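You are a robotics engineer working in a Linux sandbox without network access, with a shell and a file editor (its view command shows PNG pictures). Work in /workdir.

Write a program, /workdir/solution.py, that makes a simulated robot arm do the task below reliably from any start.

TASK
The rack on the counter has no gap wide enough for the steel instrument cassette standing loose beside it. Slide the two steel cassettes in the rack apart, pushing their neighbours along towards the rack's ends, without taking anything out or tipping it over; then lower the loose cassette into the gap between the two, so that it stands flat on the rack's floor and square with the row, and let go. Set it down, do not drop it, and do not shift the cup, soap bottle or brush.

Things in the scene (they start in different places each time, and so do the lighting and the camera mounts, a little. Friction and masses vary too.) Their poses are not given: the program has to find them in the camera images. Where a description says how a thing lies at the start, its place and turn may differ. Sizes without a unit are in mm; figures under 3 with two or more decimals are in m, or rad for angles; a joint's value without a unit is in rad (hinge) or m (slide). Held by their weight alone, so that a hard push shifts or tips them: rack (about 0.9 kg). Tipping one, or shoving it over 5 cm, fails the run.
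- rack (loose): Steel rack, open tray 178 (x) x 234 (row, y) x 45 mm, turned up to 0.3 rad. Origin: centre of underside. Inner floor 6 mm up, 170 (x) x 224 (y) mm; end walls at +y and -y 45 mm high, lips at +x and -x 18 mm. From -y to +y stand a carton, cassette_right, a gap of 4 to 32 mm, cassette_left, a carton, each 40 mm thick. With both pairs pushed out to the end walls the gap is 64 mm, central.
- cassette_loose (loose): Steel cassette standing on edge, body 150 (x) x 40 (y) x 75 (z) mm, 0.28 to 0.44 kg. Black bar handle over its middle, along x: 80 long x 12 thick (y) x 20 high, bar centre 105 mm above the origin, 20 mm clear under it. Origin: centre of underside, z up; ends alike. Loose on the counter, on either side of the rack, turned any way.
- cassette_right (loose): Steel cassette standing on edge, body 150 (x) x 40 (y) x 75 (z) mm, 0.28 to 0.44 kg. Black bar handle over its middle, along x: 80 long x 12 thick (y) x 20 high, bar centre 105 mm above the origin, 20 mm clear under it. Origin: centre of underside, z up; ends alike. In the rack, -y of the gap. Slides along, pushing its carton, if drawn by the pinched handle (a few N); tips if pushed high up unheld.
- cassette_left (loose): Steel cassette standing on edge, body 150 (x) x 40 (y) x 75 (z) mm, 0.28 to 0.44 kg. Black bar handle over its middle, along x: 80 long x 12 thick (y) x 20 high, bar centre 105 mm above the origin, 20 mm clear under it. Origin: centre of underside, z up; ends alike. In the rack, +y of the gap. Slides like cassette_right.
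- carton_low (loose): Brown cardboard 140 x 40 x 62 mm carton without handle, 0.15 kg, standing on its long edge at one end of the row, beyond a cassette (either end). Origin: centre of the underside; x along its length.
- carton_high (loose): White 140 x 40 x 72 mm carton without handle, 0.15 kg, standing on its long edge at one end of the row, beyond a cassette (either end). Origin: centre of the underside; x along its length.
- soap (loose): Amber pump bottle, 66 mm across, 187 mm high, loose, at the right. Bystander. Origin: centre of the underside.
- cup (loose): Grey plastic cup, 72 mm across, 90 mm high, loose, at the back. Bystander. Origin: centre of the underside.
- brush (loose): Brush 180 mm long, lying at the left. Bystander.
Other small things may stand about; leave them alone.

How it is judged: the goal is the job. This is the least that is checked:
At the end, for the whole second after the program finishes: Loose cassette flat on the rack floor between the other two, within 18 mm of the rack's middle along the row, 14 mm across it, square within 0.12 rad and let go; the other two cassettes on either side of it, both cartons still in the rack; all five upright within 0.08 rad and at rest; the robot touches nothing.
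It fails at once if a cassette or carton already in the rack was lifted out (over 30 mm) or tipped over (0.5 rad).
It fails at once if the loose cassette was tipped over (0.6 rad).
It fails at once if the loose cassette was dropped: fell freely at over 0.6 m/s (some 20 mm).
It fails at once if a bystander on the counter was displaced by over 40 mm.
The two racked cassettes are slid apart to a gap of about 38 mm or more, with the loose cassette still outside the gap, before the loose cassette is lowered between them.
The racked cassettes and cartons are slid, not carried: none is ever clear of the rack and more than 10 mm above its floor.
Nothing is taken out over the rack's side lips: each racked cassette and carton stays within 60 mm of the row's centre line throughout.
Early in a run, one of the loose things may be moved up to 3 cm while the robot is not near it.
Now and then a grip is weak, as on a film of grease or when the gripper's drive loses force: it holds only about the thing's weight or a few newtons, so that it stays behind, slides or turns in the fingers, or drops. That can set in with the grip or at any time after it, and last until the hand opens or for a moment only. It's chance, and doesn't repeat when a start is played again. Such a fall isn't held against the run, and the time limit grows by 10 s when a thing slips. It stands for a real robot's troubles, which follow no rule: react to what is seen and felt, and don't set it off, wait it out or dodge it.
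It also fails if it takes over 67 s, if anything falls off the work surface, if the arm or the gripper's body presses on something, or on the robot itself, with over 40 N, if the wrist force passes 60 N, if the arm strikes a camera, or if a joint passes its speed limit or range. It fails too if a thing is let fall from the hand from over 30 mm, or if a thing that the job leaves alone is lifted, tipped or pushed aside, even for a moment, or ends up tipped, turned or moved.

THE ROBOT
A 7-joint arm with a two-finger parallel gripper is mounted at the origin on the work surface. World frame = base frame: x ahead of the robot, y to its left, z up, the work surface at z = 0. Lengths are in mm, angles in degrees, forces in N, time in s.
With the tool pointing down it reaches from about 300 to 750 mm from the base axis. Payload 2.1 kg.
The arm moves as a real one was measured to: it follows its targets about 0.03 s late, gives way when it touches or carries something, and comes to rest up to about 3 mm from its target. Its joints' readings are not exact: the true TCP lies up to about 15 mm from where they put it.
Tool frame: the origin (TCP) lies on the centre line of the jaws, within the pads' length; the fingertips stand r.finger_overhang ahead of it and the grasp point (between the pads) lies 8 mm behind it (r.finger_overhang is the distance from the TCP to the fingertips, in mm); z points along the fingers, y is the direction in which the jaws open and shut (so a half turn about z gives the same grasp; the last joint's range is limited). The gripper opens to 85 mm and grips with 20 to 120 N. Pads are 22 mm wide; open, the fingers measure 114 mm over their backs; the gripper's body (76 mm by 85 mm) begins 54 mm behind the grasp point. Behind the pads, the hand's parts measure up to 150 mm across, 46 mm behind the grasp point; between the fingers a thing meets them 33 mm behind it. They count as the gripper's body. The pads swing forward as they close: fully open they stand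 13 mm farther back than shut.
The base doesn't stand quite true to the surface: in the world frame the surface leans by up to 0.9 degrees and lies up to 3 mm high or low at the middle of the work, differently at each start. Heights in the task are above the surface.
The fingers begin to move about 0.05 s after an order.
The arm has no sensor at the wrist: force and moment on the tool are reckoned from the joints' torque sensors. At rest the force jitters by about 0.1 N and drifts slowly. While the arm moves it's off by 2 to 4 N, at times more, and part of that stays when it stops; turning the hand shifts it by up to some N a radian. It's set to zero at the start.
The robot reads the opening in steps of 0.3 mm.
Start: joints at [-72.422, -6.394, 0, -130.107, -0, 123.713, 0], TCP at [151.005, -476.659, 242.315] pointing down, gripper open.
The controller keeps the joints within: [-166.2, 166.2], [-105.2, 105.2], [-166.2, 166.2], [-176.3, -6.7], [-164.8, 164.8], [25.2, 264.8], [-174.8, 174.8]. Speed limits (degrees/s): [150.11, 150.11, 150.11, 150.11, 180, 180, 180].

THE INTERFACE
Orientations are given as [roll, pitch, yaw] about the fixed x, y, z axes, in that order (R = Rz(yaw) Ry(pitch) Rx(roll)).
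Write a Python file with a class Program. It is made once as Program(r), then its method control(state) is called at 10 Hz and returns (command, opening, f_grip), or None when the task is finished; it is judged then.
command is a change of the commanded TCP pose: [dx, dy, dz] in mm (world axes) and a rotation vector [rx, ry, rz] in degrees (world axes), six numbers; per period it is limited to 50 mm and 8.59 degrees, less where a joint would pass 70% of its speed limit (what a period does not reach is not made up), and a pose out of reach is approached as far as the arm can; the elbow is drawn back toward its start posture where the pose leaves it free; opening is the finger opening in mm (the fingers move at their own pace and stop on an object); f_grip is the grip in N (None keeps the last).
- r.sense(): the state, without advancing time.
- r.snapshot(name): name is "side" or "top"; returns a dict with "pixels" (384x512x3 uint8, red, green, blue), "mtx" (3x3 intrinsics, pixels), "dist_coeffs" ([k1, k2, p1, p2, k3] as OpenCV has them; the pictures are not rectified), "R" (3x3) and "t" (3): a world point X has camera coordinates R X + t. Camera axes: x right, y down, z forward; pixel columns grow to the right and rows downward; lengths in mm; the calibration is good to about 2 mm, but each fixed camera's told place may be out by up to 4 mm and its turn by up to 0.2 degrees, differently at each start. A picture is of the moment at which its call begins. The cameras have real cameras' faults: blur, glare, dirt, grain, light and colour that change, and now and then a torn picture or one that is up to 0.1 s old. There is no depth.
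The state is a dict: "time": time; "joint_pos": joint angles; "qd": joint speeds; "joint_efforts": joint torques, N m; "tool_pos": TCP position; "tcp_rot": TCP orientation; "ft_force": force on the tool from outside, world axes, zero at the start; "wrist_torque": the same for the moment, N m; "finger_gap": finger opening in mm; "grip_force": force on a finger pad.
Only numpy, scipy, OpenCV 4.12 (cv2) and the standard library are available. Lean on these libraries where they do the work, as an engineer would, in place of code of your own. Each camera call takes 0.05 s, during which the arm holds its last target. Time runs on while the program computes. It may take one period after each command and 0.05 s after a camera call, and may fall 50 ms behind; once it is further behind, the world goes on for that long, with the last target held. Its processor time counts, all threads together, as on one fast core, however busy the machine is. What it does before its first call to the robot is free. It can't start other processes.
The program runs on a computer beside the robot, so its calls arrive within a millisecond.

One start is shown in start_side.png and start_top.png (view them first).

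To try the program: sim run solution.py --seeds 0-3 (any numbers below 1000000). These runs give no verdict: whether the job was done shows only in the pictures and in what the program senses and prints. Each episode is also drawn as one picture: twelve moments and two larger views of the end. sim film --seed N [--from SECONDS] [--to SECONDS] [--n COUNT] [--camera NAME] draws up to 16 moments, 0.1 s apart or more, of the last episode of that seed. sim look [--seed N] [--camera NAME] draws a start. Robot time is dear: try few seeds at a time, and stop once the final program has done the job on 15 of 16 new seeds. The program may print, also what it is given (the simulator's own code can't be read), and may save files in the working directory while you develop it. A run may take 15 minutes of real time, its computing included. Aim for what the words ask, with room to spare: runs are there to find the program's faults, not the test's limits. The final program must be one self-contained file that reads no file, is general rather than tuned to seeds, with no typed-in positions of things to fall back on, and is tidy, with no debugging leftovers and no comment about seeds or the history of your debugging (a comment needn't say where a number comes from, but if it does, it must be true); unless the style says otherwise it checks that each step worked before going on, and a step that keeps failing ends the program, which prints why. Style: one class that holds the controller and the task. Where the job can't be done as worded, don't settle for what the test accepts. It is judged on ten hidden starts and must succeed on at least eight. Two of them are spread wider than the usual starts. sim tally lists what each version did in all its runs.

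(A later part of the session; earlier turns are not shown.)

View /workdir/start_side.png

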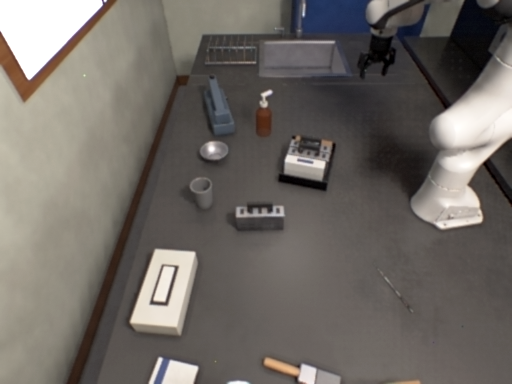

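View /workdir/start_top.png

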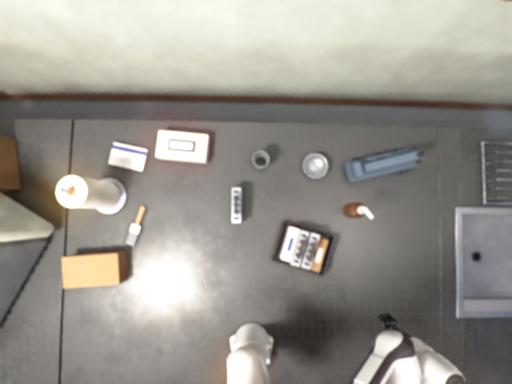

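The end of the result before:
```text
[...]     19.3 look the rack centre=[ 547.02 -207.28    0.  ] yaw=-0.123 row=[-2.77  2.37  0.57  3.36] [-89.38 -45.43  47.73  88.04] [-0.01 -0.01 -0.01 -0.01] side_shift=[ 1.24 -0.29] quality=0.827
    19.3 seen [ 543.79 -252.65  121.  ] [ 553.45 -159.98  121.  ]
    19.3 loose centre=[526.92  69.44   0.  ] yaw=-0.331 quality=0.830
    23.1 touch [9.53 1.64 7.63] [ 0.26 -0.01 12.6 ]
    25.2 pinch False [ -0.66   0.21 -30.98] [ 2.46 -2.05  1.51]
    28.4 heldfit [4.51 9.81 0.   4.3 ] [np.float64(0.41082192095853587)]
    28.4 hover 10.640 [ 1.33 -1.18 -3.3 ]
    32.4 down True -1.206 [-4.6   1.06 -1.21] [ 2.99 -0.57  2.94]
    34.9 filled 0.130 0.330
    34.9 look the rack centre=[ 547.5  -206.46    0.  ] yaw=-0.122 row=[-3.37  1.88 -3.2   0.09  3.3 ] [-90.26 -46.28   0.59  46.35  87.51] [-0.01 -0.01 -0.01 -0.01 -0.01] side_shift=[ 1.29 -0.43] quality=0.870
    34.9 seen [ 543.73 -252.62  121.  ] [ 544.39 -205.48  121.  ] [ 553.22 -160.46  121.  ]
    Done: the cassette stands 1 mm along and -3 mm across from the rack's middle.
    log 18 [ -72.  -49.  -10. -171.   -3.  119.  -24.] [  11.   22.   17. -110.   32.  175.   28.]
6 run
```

```bash
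cd /workdir; ls pics | tail -8; cat > t5.py <<'E'
from vl import *
T=[]
for n in [0,1]+list(range(7,19)):
    L=load(n);A=ev(L,'look')
    r=A[-1][1][2];V=A[-1][2]['views'];j=find_loose(V,r)
    r1=A[-2][1][2];g=find_loose(A[-2][2]['views'],r1)
    print(n,'junk',j.centre,'%.2f'%j.quality,'real %.2f'%g.quality)
    if n in(13,14,18):
        e=A[1];r=e[1][2]
        row=[show(v,rack_shape(r,v.eye),r.side_shift*i,r.centre+(0,0,50),60,4,1) for i,v in enumerate(e[2]['views'])]
        k=ev(L,'hover')[-1][2];m=ev(L,'heldfit')[-1][2]['model']
        row+=[show(k['side'],*m,k['grip']-40*UP,60,4,e) for e in(0,1)]
        T.append(np.hstack(row))
cv2.imwrite('v.png',np.vstack(T))
E
python3 t5.py; cp $(ls pics/film_*_13.png|tail -1) f.png
```

View /workdir/v.png

View /workdir/f.png

```text
film_30_7.png
film_36_10.png
film_36_11.png
film_36_12.png
film_36_13.png
film_36_8.png
film_36_9.png
part_0_3.png
0 junk [710.95 360.48   0.  ] 0.32 real 0.79
1 junk [ 733.46 -390.67    0.  ] 0.37 real 0.69
7 junk [454.63 -96.49   0.  ] 0.31 real 0.78
8 junk [481.58 437.95   0.  ] 0.43 real 0.76
9 junk [538.57 441.11   0.  ] 0.16 real 0.78
10 junk [603.43 -64.04   0.  ] 0.31 real 0.79
11 junk [557.77 442.64   0.  ] 0.24 real 0.77
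12 junk [ 698.   -437.57    0.  ] 0.16 real 0.73
13 junk [724.73 294.32   0.  ] 0.37 real 0.52
14 junk [ 541.69 -431.54    0.  ] 0.26 real 0.76
15 junk [ 549.87 -429.19    0.  ] 0.31 real 0.85
16 junk [ 587.89 -437.72    0.  ] 0.28 real 0.75
17 junk [ 637.24 -427.93    0.  ] 0.32 real 0.81
18 junk [745.04 249.72   0.  ] 0.34 real 0.83
```

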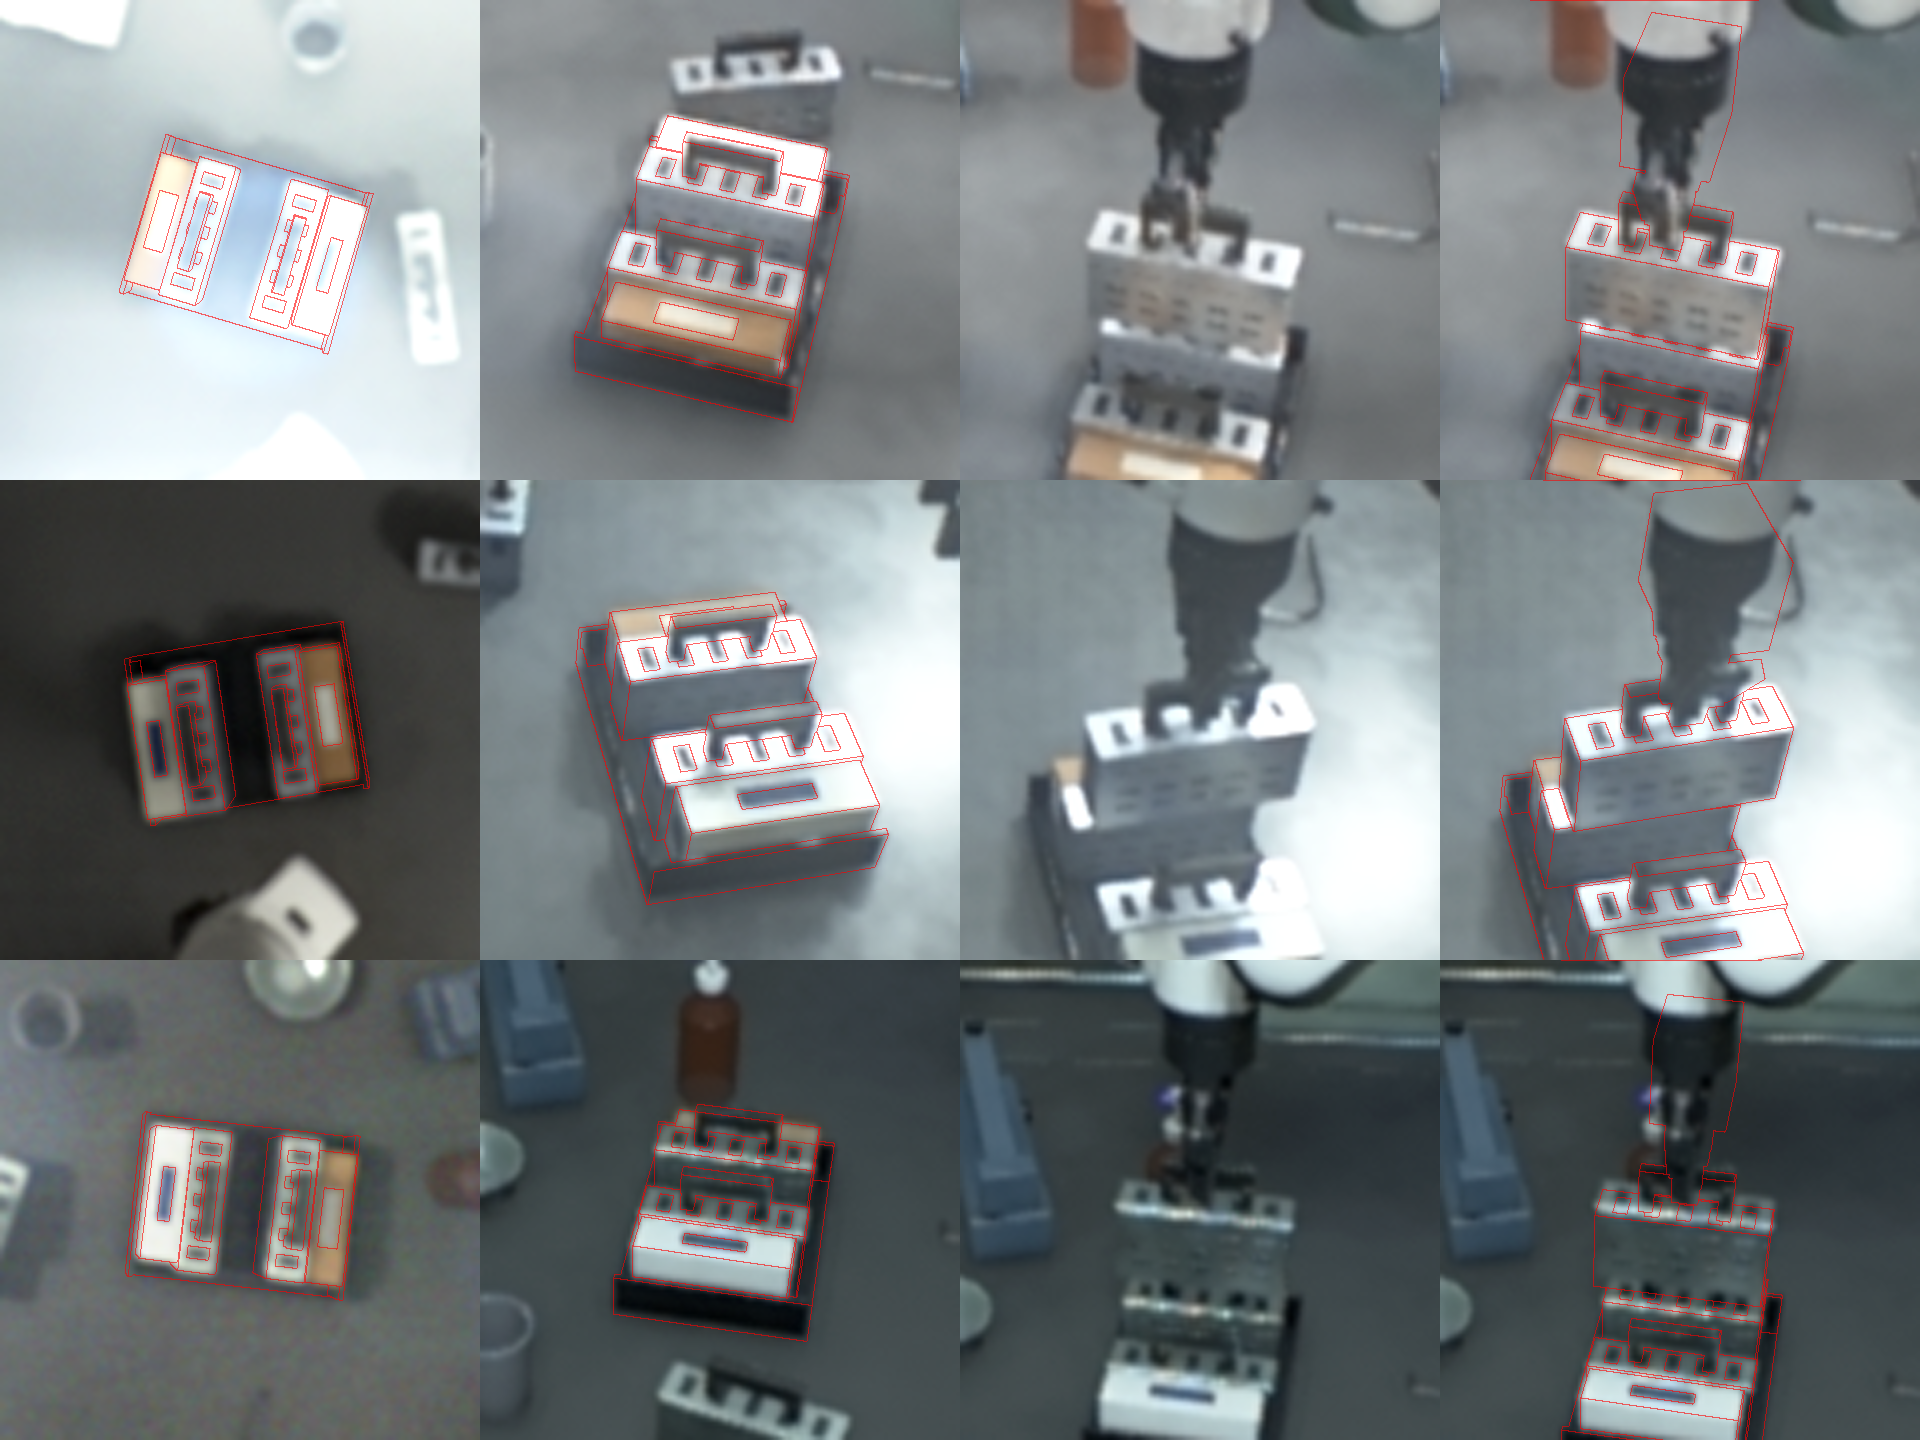

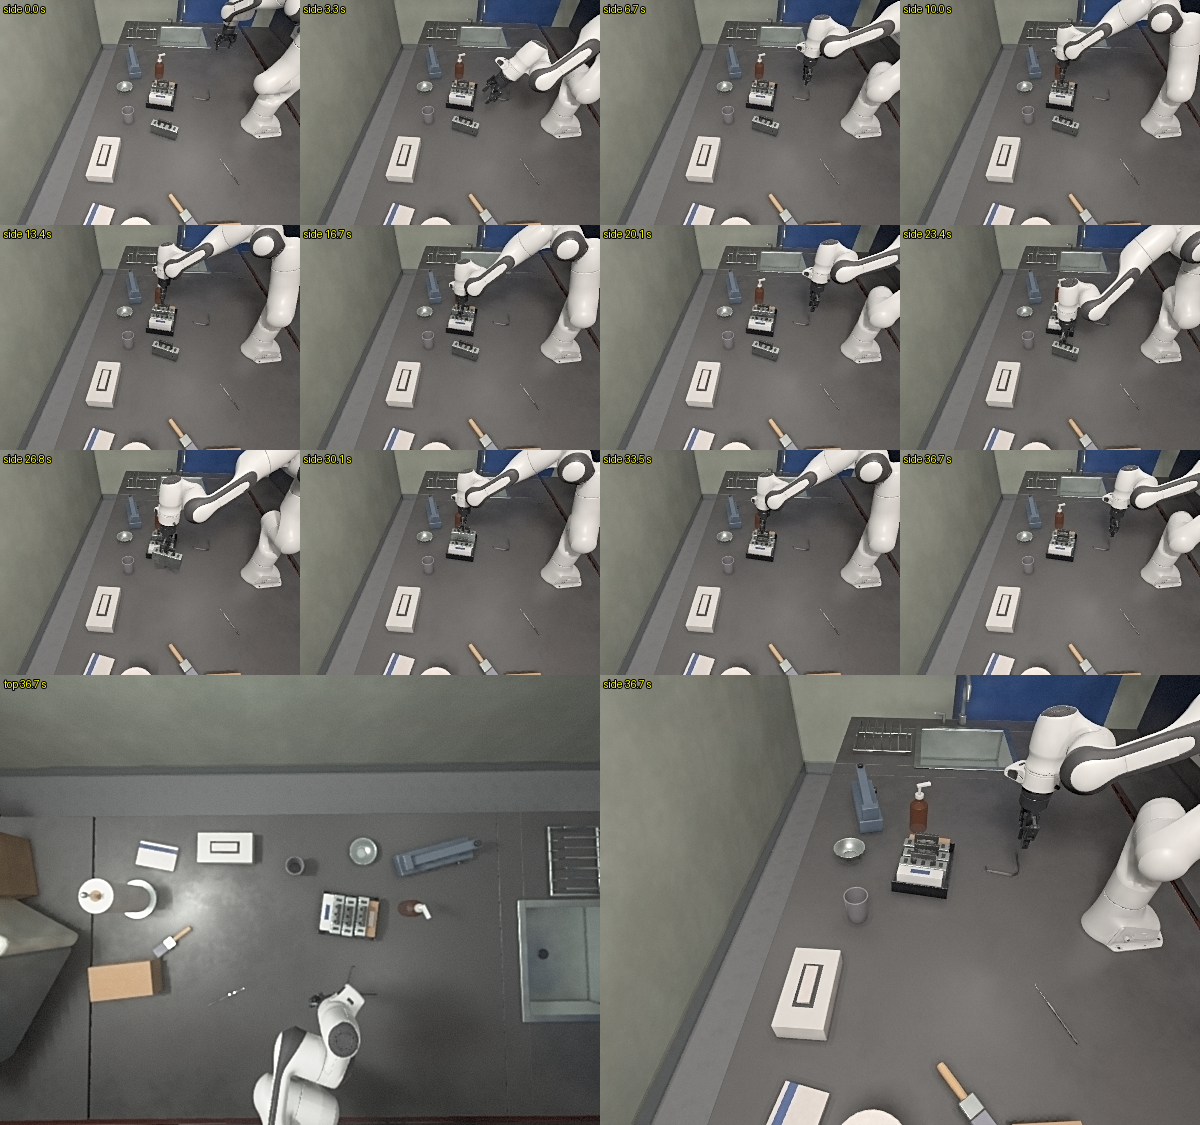

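```bash
cd /workdir; python3 - <<'E'
def rep(s,a,b):
    assert s.count(a)==1,a
    return s.replace(a,b)
s=open('part1.py').read()
s=rep(s,'with_it < 0.8 * without','with_it < 0.92 * without')
s=rep(s,'quality=min(quality)','quality=np.mean(quality)')
s=rep(s,'np.array([840.0, 525.0]), (301, 169)','np.array([868.0, 532.0]), (305, 185)')
open('part1.py','w').write(s)
s=open('part2.py').read()
s=rep(s,'(305, 0, TRAVEL_HEIGHT)','(290, 0, TRAVEL_HEIGHT)')
s=rep(s,'''            if quality < GOOD_FIT:
                slip''','''            if quality < GOOD_FIT / 2:
                slip''')
s=rep(s,'''                attempt("centre the cassette in the gap")
''','''                if self.state["time"] > LAST_CORRECTION:
                    raise RuntimeError(f"no time to centre the cassette, which stands {where}")
                attempt("centre the cassette in the gap")
''')
s=rep(s,'''                if abs(across) < 10 and abs(along) < 14 and abs(skew) < 0.08:
                    print(f"Done: the cassette stands {along:.0f} mm along and {across:.0f} mm across "
                          "from the rack's middle.")
''','''                where = f"{along:.1f} mm along and {across:.1f} mm across from the middle, turned {skew:.2f} rad"
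                if abs(across) < 10 and abs(along) < 14 and abs(skew) < 0.08:
                    self.report(f"done; the cassette stands {where}")
''')
s=rep(s,'TRIES = 3\n','LAST_CORRECTION = 51.0         # s; seating the cassette again would overrun the time after this\nTRIES = 3\n')
s=rep(s,'''            print(f"Stopped at {state['time']:.1f} s: {reason}")
            return None
''','''            self.report(f"stopped: {reason}")
            return None

    def report(self, text):
        print(f"{self.state['time']:5.1f} s  {text}")
''')
s=rep(s,'''                    regrips += 1
''','''                    self.report("the grip weakened while sliding; gripping afresh")
                    regrips += 1
''')
s=rep(s,'''            DEBUG("putdown"''','''            self.report(f"the grip weakened {self.ordered_rise - rest:.0f} mm up; putting the cassette down")
            DEBUG("putdown"''')
s=rep(s,'''            yield from self.glide((depth + 9 - short) * UP)''','''            self.report("a finger landed on something")
            yield from self.glide((depth + 9 - short) * UP)''')
s=rep(s,'''                yield from self.set_in_gap(rack)
''','''                yield from self.set_in_gap(rack)
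                if self.lost():
                    self.report("the cassette slipped out of the hand")
''')
s=rep(s,'''isolated''' if 0 else '''            if self.lost() or (stopped and''','''            self.report(f"lowered to {height:.1f} mm above the expected floor")
            if self.lost() or (stopped and''')
s=rep(s,'''                attempt("open the gap")
''','''                self.report(f"the gap is {gap_of(rack):.0f} mm; widening it")
                attempt("open the gap")
''')
s=rep(s,'''                attempt("insert the cassette")
''','''                self.report(f"the gap is {gap_of(rack):.0f} mm; fetching the loose cassette")
                attempt("insert the cassette")
''')
s=rep(s,'''self.picture("side"), outline):
''','''self.picture("side"), outline):
            self.report("things have moved since the last look")
''')
open('part2.py','w').write(s)
E
cat > inj.py <<'E'

_Q = Program
class Program(_Q):
    t0 = None; n = 0
    def control(self, st):
        st = dict(st)
        if MODE == 'transit' and self.force == 90:
            if st['tool_pos'][2] > 235 and self.t0 is None: self.t0 = st['time']
            if self.t0 and 0.35 < st['time'] - self.t0 < 0.45: st['grip_force'] = 20.
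        if MODE == 'transit' and self.force == 60 and st['grip_force'] > 50:
            self.n += 1
            if self.n == 6: st['grip_force'] = 20.
        if MODE == 'offset' and len(self.sightings) == 2 and not self.n:
            self.n = 1
            self.sightings = [(a, e + (0, -11, 0), s) for a, e, s in self.sightings]
        return super().control(st)
if MODE == 'lip':
    _fh = find_held; _c = []
    def find_held(*a):
        r = _fh(*a); _c.append(1)
        return (r[0] - 15 * (len(_c) <= 2),) + r[1:]
E
cat part1.py part2.py dbg.py > dev.py
for m in transit:12 lip:10 offset:15; do (cat dev.py; echo "MODE='${m%:*}'"; cat inj.py) > test_${m%:*}.py;  sim run test_${m%:*}.py --seeds ${m#*:} | grep -v -e ' moved ' -e ' held ' -e printed -e ' seen ' -e hover; done
```

```text
seed 12: ran (43.35 s, 2.0 s of it while the program computed)
  peaks (forces smoothed over 0.04 s; joint_speed as a share of its limit): {'wrist_N': 9.91, 'joint_speed': 0.56}
    2.0 hand [-8.4  12.51  0.  ] 0.629 [ 374.5 -273.   235. ]
    4.5 hand [-6.49 -5.61  0.  ] 0.699 [409.5 241.5 235. ]
    6.1 look the rack centre=[ 523.77 -191.14    0.  ] yaw=-0.180 row=[ 7.22  3.98 -0.36  4.44] [-81.53 -37.9   26.24  68.68] [-0.   -0.01 -0.   -0.01] side_shift=[-0.34 -0.17] quality=0.778
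      6.4 s  the gap is 24 mm; widening it
    9.3 touch [10.5  -6.99  9.26] [-1.75 -1.41  7.67]
    10.9 pinch False [ -1.2    0.36 -24.26] [-2.33 -2.26  0.37]
     11.8 s  the grip weakened while sliding; gripping afresh
    12.8 slid 13.100 0.339 5.168 [ -2.75 -12.47   0.67] 10.640 expect [ 518.63 -241.69  121.  ]
    15.8 pinch False [ -0.44   0.31 -25.  ] [-1.27 -1.   -1.  ]
    17.5 slid 24.760 0.154 3.395 [ 4.87 24.13 -0.26] 10.920 expect [ 532.5  -141.05  121.  ]
    19.7 look the rack centre=[ 523.92 -190.31    0.  ] yaw=-0.185 row=[ 6.73  3.66 -0.17  3.61] [-92.95 -51.13  48.14  89.62] [-0.01 -0.01 -0.   -0.01] side_shift=[-0.29 -0.49] quality=0.794
     20.0 s  the gap is 59 mm; fetching the loose cassette
    19.7 loose centre=[500.39 242.96   0.  ] yaw=1.317 quality=0.810
    24.1 touch [8.26 3.46 5.07] [-0.57 -0.6   9.79]
    26.1 pinch False [ -0.59  -0.28 -30.93] [ 1.65 -0.72  1.14]
     26.7 s  the grip weakened 3 mm up; putting the cassette down
    26.7 putdown 3.109 11.480 26.720
       !! 26.7 26.720463037490845 11.479999999999999 [508.33 246.62 100.87] [ 0.53 -0.14 -2.29]
       !! 26.8 18.67649406194687 11.76 [508.46 246.51 101.44] [-1.47  0.66 -1.51]
       !! 26.9 18.53213131427765 11.76 [508.29 246.53 101.32] [-1.2   0.92  1.77]
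       !! 27.0 18.440654575824738 11.76 [508.08 246.5  100.29] [0.06 1.69 1.75]
    27.1 put -4.000 11.760 18.462
     29.0 s  the grip weakened 157 mm up; putting the cassette down
    29.0 putdown 156.514 10.920 20.000
       !! 29.0 20.0 10.92 [509.06 240.66 250.51] [-0.55  2.88 -3.71]
    30.9 put -4.000 10.920 89.377
    35.0 heldfit [ 3.07 -9.53  0.02  5.86] [np.float64(0.7196365415598307)]
    38.9 down True -7.852 [-1.47  0.82 -7.85] [-2.84 -2.04  1.51]
     38.9 s  lowered to -7.9 mm above the expected floor
    41.5 filled 0.200 0.394
    41.5 look the rack centre=[ 523.86 -190.49    0.  ] yaw=-0.189 row=[ 7.18  3.86 -2.44 -0.62  3.64] [-92.85 -51.82  -1.33  49.55  90.3 ] [-0.01 -0.01 -0.01 -0.01 -0.01] side_shift=[-0.29 -0.69] quality=0.799
     41.8 s  done; the cassette stands -1.3 mm along and -2.4 mm across from the middle, turned -0.01 rad
    log 19 [ -72.  -53.  -17. -174.   -3.  117.  -49.] [  31.   17.   12. -116.   24.  187.    0.]
seed 12 drawn, picture: /workdir/pics/film_37_12.png
1 run
seed 10: ran (39.83 s, 2.33 s of it while the program computed)
  peaks (forces smoothed over 0.04 s; joint_speed as a share of its limit): {'wrist_N': 8.1, 'joint_speed': 0.64}
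    2.7 hand [-9.86  0.25  0.  ] 0.777 [ 486.5 -108.5  235. ]
    4.3 hand [-6.3  -6.58  0.  ] 0.774 [416.5 185.5 235. ]
    5.5 look the rack centre=[562.56 160.82   0.  ] yaw=-0.201 row=[3.97 1.95 0.97 4.09] [-70.98 -26.31  32.82  75.64] [-0.   -0.   -0.   -0.01] side_shift=[1.37 1.36] quality=0.838
      5.8 s  the gap is 19 mm; widening it
    8.8 touch [8.96 3.66 9.81] [-4.23 -2.8   9.55]
    10.4 pinch False [ -1.21  -0.3  -24.39] [-1.48 -0.42  0.41]
    12.0 slid 24.691 0.418 4.076 [ -4.61 -23.83  -0.25] 10.920 expect [554.35 110.87 121.  ]
    14.9 pinch False [ -0.84  -0.42 -25.02] [ 0.07 -2.53 -0.11]
    16.2 slid 18.180 0.604 2.663 [ 2.75 17.38  0.21] 10.920 expect [573.59 210.   121.  ]
    18.5 look the rack centre=[562.48 159.36   0.  ] yaw=-0.201 row=[3.39 1.82 0.   3.56] [-90.89 -48.53  51.3   93.04] [-0.   -0.01  0.   -0.  ] side_shift=[1.34 1.45] quality=0.842
     18.8 s  the gap is 60 mm; fetching the loose cassette
    18.5 loose centre=[ 619.13 -128.83    0.  ] yaw=-0.802 quality=0.857
    22.7 touch [10.23  0.45  8.6 ] [-2.17 -1.21  7.16]
    24.4 pinch False [ -1.26   0.22 -30.67] [-0.98 -0.06  1.33]
    27.7 heldfit [5.43 1.02 0.01 6.3 ] [np.float64(0.7675862735453496)]
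    30.9 down True 11.861 [11.13 -2.23 11.86] [-0.57 -1.9   1.67]
     30.9 s  lowered to 11.9 mm above the expected floor
    32.3 heldfit [5.45 1.78 0.02 7.53] [np.float64(0.7782607310253783)]
    35.6 down True 11.557 [11.44 -1.81 11.56] [-1.62 -2.53  4.42]
     35.6 s  lowered to 11.6 mm above the expected floor
    38.0 filled 0.283 0.471
    38.0 look the rack centre=[562.98 159.41   0.  ] yaw=-0.204 row=[ 3.84  1.43  9.69 -0.49  3.18] [-90.26 -47.71   2.26  51.97  92.9 ] [-0.    0.   -0.02  0.    0.  ] side_shift=[1.43 1.34] quality=0.800
     38.2 s  done; the cassette stands 2.3 mm along and 9.7 mm across from the middle, turned -0.02 rad
    log 20 [ -72.  -50.  -11. -169.   -6.  115.  -21.] [ 19.  27.  23. -98.  30. 176.  34.]
seed 10 drawn, picture: /workdir/pics/film_38_10.png
1 run
seed 15: ran (53.28 s, 3.17 s of it while the program computed)
  peaks (forces smoothed over 0.04 s; joint_speed as a share of its limit): {'wrist_N': 8.12, 'joint_speed': 0.58}
    2.5 hand [-9.64  8.02  0.  ] 0.590 [ 416.5 -157.5  235. ]
    4.5 hand [-7.72 -5.7   0.  ] 0.615 [427.  269.5 235. ]
    6.1 look the rack centre=[573.47 -72.43   0.  ] yaw=0.021 row=[-0.8   2.56  2.51  5.99] [-76.03 -32.74  18.72  61.3 ] [ 0.01 -0.    0.01  0.01] side_shift=[0.6  0.68] quality=0.813
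      6.4 s  the gap is 11 mm; widening it
    9.5 touch [11.01  6.01  3.9 ] [-4.67 -0.16  5.27]
    11.3 pinch False [ -0.35   0.14 -24.91] [-4.1  -1.59  2.74]
     11.8 s  the grip weakened while sliding; gripping afresh
    13.2 slid 18.261 0.614 3.715 [  0.   -17.65   0.35] 10.920 expect [ 577.1  -122.75  121.  ]
    16.1 pinch False [ -0.65   0.01 -25.07] [-2.68  0.68  2.55]
    18.1 slid 32.285 -0.312 4.718 [ 0.33 32.61  0.47] 10.920 expect [574.9  -21.07 121.  ]
    20.3 look the rack centre=[573.08 -61.7    0.  ] yaw=0.009 row=[-1.9   1.22  3.2   8.07] [-78.6  -36.17  46.64  88.81] [-0.01 -0.01  0.01  0.  ] side_shift=[0.78 0.57] quality=0.852
     20.6 s  the gap is 43 mm; widening it
    24.0 touch [11.01  6.17  3.76] [-4.6  -0.04  8.51]
    25.9 pinch False [ -0.59  -0.11 -24.9 ] [-4.08 -0.76  2.05]
    27.2 slid 14.826 0.326 1.630 [ -0.49 -14.5   -0.18] 10.920 expect [ 574.75 -112.36  121.  ]
    30.0 pinch False [  0.02  -0.27 -25.07] [-3.19  1.01  2.94]
    30.9 slid 4.358 -0.562 1.997 [0.08 4.92 0.03] 10.920 expect [575.81 -10.11 121.  ]
    33.6 look the rack centre=[572.96 -56.36   0.  ] yaw=0.004 row=[-1.66  0.88  3.45  8.55] [-82.27 -39.61  48.57  90.27] [-0.01 -0.02  0.01  0.01] side_shift=[0.88 0.77] quality=0.828
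     33.9 s  the gap is 48 mm; widening it
    37.3 touch [11.01  6.21  3.75] [-4.73  0.07 11.26]
    39.2 pinch False [ -0.57  -0.08 -24.82] [-2.72  0.8   4.36]
    40.5 slid 11.390 0.053 -0.018 [ -0.72 -11.34  -0.15] 10.920 expect [ 574.03 -107.3   121.  ]
    42.8 look the rack centre=[572.61 -56.43   0.  ] yaw=-0.003 row=[-0.7   0.43  3.2   8.18] [-84.69 -43.24  48.71  90.43] [-0.01 -0.02  0.02  0.01] side_shift=[0.78 0.76] quality=0.828
     43.1 s  the gap is 52 mm; widening it
    46.3 touch [11.01  6.12  3.85] [-3.27  0.12  6.07]
    47.9 pinch False [ -1.26  -0.09 -24.21] [-3.5   0.75  3.04]
    48.8 slid 7.764 0.077 0.445 [-0.98 -7.68 -0.1 ] 10.920 expect [ 572.88 -107.36  121.  ]
    51.1 look the rack centre=[572.42 -56.52   0.  ] yaw=-0.010 row=[-0.17 -0.64  2.76  7.28] [-84.3  -41.43  48.64  90.64] [-0.01 -0.02  0.02  0.01] side_shift=[0.67 0.66] quality=0.829
     51.4 s  the gap is 50 mm; widening it
     51.4 s  stopped: could not open the gap
    log 21 [ -72.  -50.   -4. -171.   -2.  117.  -25.] [  43.   20.   15. -115.   34.  192.    0.]
seed 15 drawn, picture: /workdir/pics/film_39_15.png
1 run
```

```bash
cd /workdir; python3 - <<'E'
def rep(s,a,b):
    assert s.count(a)==1,a
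    return s.replace(a,b)
def span(s,a,b,new):
    i=s.index(a);j=s.index(b,i);return s[:i]+new+s[j:]
s=open('part2.py').read()
s=rep(s,'''        self.views = None ''','''        self.slid = {}                 # row index: where along the row the hand left that cassette
        self.drift = ZERO              # the hand's remaining error, as the slid cassettes show it
        self.views = None ''')
s=rep(s,'''        return point + (*-error, self.height_offset(point) + clearance + self.robot.finger_overhang)
''','''        height = self.height_offset(point) + clearance + self.robot.finger_overhang
        return point + (*-error, height) - self.drift

    def learn_drift(self, rack):
        """Correct the hand's aim by how far the slid cassettes stand from where it left them."""
        miss = sum(rack.row[index, 1] - along for index, along in self.slid.items())
        self.drift = self.drift + np.clip(0.6 * miss, -8, 8) * turn(rack.yaw)[:, 1]
        self.slid = {}
''')
s=rep(s,'''            DEBUG("slid"''','''            if to_go < 2:
                self.slid[index] = along + side * (distance - to_go)
            DEBUG("slid"''')
s=rep(s,'''            near = rack.centre
''','''            near = rack.centre
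            self.learn_drift(rack)
            DEBUG("drift", self.drift)
''')
s=rep(s,'''        short = [index for index, side in ((1, -1), (2, 1)) if side * rack.row[index, 1] < END_STOP - 4]''',
'''        slack = 5 if gap_of(rack) > 40 else 3
        short = [index for index, side in ((1, -1), (2, 1)) if side * rack.row[index, 1] < END_STOP - slack]''')
s=rep(s,'elif gap_of(rack) < WIDE_ENOUGH:','elif gap_of(rack) < (WIDE_GAP if tries["open the gap"] < 2 else LEAST_GAP):')
s=span(s,'WIDE_ENOUGH =','GOOD_FIT =','''WIDE_GAP, LEAST_GAP = 52.0, 48.0           # wanted, and accepted after two rounds of sliding
''')
s=rep(s,'''        yield from self.creep(sink, 45, 8)
''','''        yield from self.creep(sink, 45, 8) if sink > 0 else self.glide(-sink * UP)
''')
s=rep(s,'max(self.ordered_rise - rest, 0))','self.ordered_rise - rest)')
s=rep(s,'abs(across) < 10','abs(across) < 9')
s=span(s,'    def set_in_gap','    def insert','''    def lower(self, aim, slowly):
        """Line up over aim and go down, the last stretch slowly, until the cassette rests on
        something. Returns the height above aim at which it does."""
        yield from self.glide((aim - self.position) * LEVEL)
        stopped = yield from self.creep(self.position[2] - aim[2] - slowly, 60, 7, self.lost)
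        if not stopped:
            yield from self.creep(self.position[2] - aim[2] + 12, 20, stop=self.lost)
        height = self.position[2] - aim[2]
        self.report(f"lowered to {height:.1f} mm above the expected floor")
        DEBUG("down", height, self.position - aim, self.state["ft_force"])
        return height

    def set_in_gap(self, rack):
        """Carry the pinched cassette over the gap, line it up by eye and lower it to the floor."""
        goal = handle_in(rack, 0, rack.row[[1, -2], 1].mean())
        seat = self.above(goal, -CARRY_DEPTH)
        if not (yield from self.carry(rack, seat + CARRY_HEIGHT * UP)):
            return
        side = self.picture("side")
        grip = goal + self.position - seat
        slip, sag, pitch, quality = find_held(side, rack, grip, rack.yaw)
        DEBUG("hover", self.state["finger_gap"], self.state["ft_force"], side=side, rack=rack, grip=grip)
        if quality < GOOD_FIT / 2:
            slip, sag, pitch = 0.0, 15.0, 0.0
        lengthwise, along_row, _ = turn(rack.yaw).T
        aim = seat - (slip - 100 * pitch) * lengthwise
        slowly = 16 + max(sag, 0) + 75 * abs(pitch)
        height = yield from self.lower(aim, slowly)

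        # Stopping high means that a neighbour or a lip is in the way, so feel for a way past it.
        # If there is none, the handle has slid down in the fingers and this is the floor.
        for direction, suspect in ((along_row, CARRY_DEPTH), (lengthwise, 7)):
            blocked_at = height
            for aside in (-8, 8, 0) if height > suspect else ():
                if self.lost() or (self.slipping() and height < CARRY_DEPTH):
                    return
                yield from self.glide(8 * UP)
                yield from self.wait(1)
                height = yield from self.lower(aim + aside * direction, slowly)
                if height < blocked_at - 6:
                    aim = aim + aside * direction
                    break
        if height > CARRY_DEPTH and not self.lost():
            raise RuntimeError("the cassette does not go down into the gap")

''')
open('part2.py','w').write(s)
E
cat part1.py part2.py dbg.py > dev.py
for m in lip:10 offset:15; do (cat dev.py; echo "MODE='${m%:*}'"; cat inj.py) > test_${m%:*}.py;  sim run test_${m%:*}.py --seeds ${m#*:} | grep -v -e ' moved ' -e ' held ' -e printed -e ' seen ' -e hover -e pinch -e touch; done
```

```text
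seed 10: ran (37.86 s, 2.11 s of it while the program computed)
  peaks (forces smoothed over 0.04 s; joint_speed as a share of its limit): {'wrist_N': 8.08, 'joint_speed': 0.64}
    2.8 hand [-10.1    0.32   0.  ] 0.780 [ 486.5 -108.5  235. ]
    4.4 hand [-6.44 -6.54  0.  ] 0.772 [416.5 185.5 235. ]
    5.5 look the rack centre=[562.65 160.82   0.  ] yaw=-0.201 row=[4.43 2.22 0.98 4.33] [-70.48 -25.94  32.92  75.85] [-0.   -0.   -0.   -0.01] side_shift=[1.47 1.36] quality=0.835
    5.5 drift [0. 0. 0.]
      5.8 s  the gap is 19 mm; widening it
    11.9 slid 25.062 0.444 3.594 [ -4.69 -24.17  -0.29] 10.920 expect [554.71 110.84 121.  ]
     15.4 s  the grip weakened while sliding; gripping afresh
    16.9 slid 18.079 0.479 3.961 [ 2.65 17.42  0.88] 10.920 expect [573.72 210.12 121.  ]
    19.1 look the rack centre=[562.72 159.09   0.  ] yaw=-0.199 row=[ 3.08  1.6  -0.79  3.77] [-91.53 -48.87  51.56  93.1 ] [ 0. -0. -0. -0.] side_shift=[1.36 1.52] quality=0.841
    19.1 drift [0.32 1.6  0.  ]
     19.4 s  the gap is 60 mm; fetching the loose cassette
    19.1 loose centre=[ 618.87 -128.73    0.  ] yaw=-0.804 quality=0.858
    28.3 heldfit [ 4.64 -0.58  0.01  6.56] [np.float64(0.7645567316601856)]
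     31.7 s  lowered to 11.7 mm above the expected floor
    31.7 down 11.704 [ 0.84 -0.05 11.7 ] [-3.75 -1.6   3.54]
     33.4 s  lowered to 0.4 mm above the expected floor
    33.4 down 0.448 [-0.61 -0.25  0.45] [-3.71 -2.75  4.68]
    36.0 filled 0.258 0.390
    36.0 look the rack centre=[561.77 159.38   0.  ] yaw=-0.200 row=[ 4.22  2.21  5.85 -0.11  4.44] [-90.86 -48.51   1.07  52.38  93.14] [ 0. -0.  0.  0. -0.] side_shift=[1.29 1.37] quality=0.833
    36.0 drift [0.32 1.6  0.  ]
     36.3 s  done; the cassette stands 1.1 mm along and 5.9 mm across from the middle, turned 0.00 rad
    log 22 [ -72.  -50.  -11. -169.   -6.  115.  -21.] [ 19.  27.  23. -98.  30. 176.  34.]
seed 10 drawn, picture: /workdir/pics/film_40_10.png
1 run
seed 15: ran (46.95 s, 2.55 s of it while the program computed)
  peaks (forces smoothed over 0.04 s; joint_speed as a share of its limit): {'wrist_N': 10.28, 'joint_speed': 0.58}
    2.5 hand [-9.77  8.01  0.  ] 0.594 [ 416.5 -157.5  235. ]
    4.5 hand [-7.76 -5.68  0.  ] 0.617 [427.  269.5 235. ]
    6.1 look the rack centre=[573.85 -71.61   0.  ] yaw=0.025 row=[-1.32  2.33  2.3   7.06] [-76.74 -33.26  18.12  60.53] [ 0.01 -0.    0.01  0.01] side_shift=[0.7 0.7] quality=0.811
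    6.1 drift [0. 0. 0.]
      6.4 s  the gap is 11 mm; widening it
    12.9 slid 17.736 0.595 3.643 [ -0.11 -17.15  -0.2 ] 10.920 expect [ 577.45 -121.94  121.  ]
    17.8 slid 32.875 -0.079 5.724 [ 0.07 32.97  0.45] 10.920 expect [574.86 -20.49 121.  ]
    20.4 look the rack centre=[573.3  -61.45   0.  ] yaw=0.016 row=[-1.96  1.26  2.37  7.7 ] [-79.31 -36.57  47.07  89.01] [ 0.   -0.01  0.02  0.01] side_shift=[0.63 0.54] quality=0.854
    20.4 drift [-0.09  5.9   0.  ]
     20.7 s  the gap is 44 mm; widening it
    27.3 slid 14.435 0.523 2.921 [ -0.39 -13.92  -0.16] 10.920 expect [ 575.35 -111.9   121.  ]
    29.6 look the rack centre=[573.83 -63.34   0.  ] yaw=0.014 row=[-2.18  0.59  2.22  7.46] [-88.16 -44.93  48.89  90.64] [-0.01 -0.01  0.01  0.01] side_shift=[0.8  0.57] quality=0.833
    29.6 drift [-0.14  9.23  0.  ]
     29.9 s  the gap is 54 mm; fetching the loose cassette
    29.6 loose centre=[507.12 181.54   0.  ] yaw=0.152 quality=0.844
    38.4 heldfit [ 2.2   2.97 -0.02  4.98] [np.float64(0.7483753097342339)]
     42.5 s  lowered to -0.4 mm above the expected floor
    42.5 down -0.405 [-0.5   0.49 -0.4 ] [-4.16 -0.42  6.68]
    45.2 filled 0.230 0.460
    45.2 look the rack centre=[573.65 -63.21   0.  ] yaw=0.017 row=[-2.01  1.19 -2.12  2.96  8.53] [-88.44 -44.88   2.76  49.14  90.51] [-0.01 -0.01 -0.    0.01  0.01] side_shift=[0.99 0.58] quality=0.811
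    45.2 drift [-0.14  9.23  0.  ]
     45.5 s  done; the cassette stands 2.8 mm along and -2.1 mm across from the middle, turned -0.00 rad
    log 23 [ -72.  -50.   -9. -171.   -3.  117.  -25.] [  43.   20.   15. -112.   34.  192.   13.]
seed 15 drawn, picture: /workdir/pics/film_41_15.png
1 run
```

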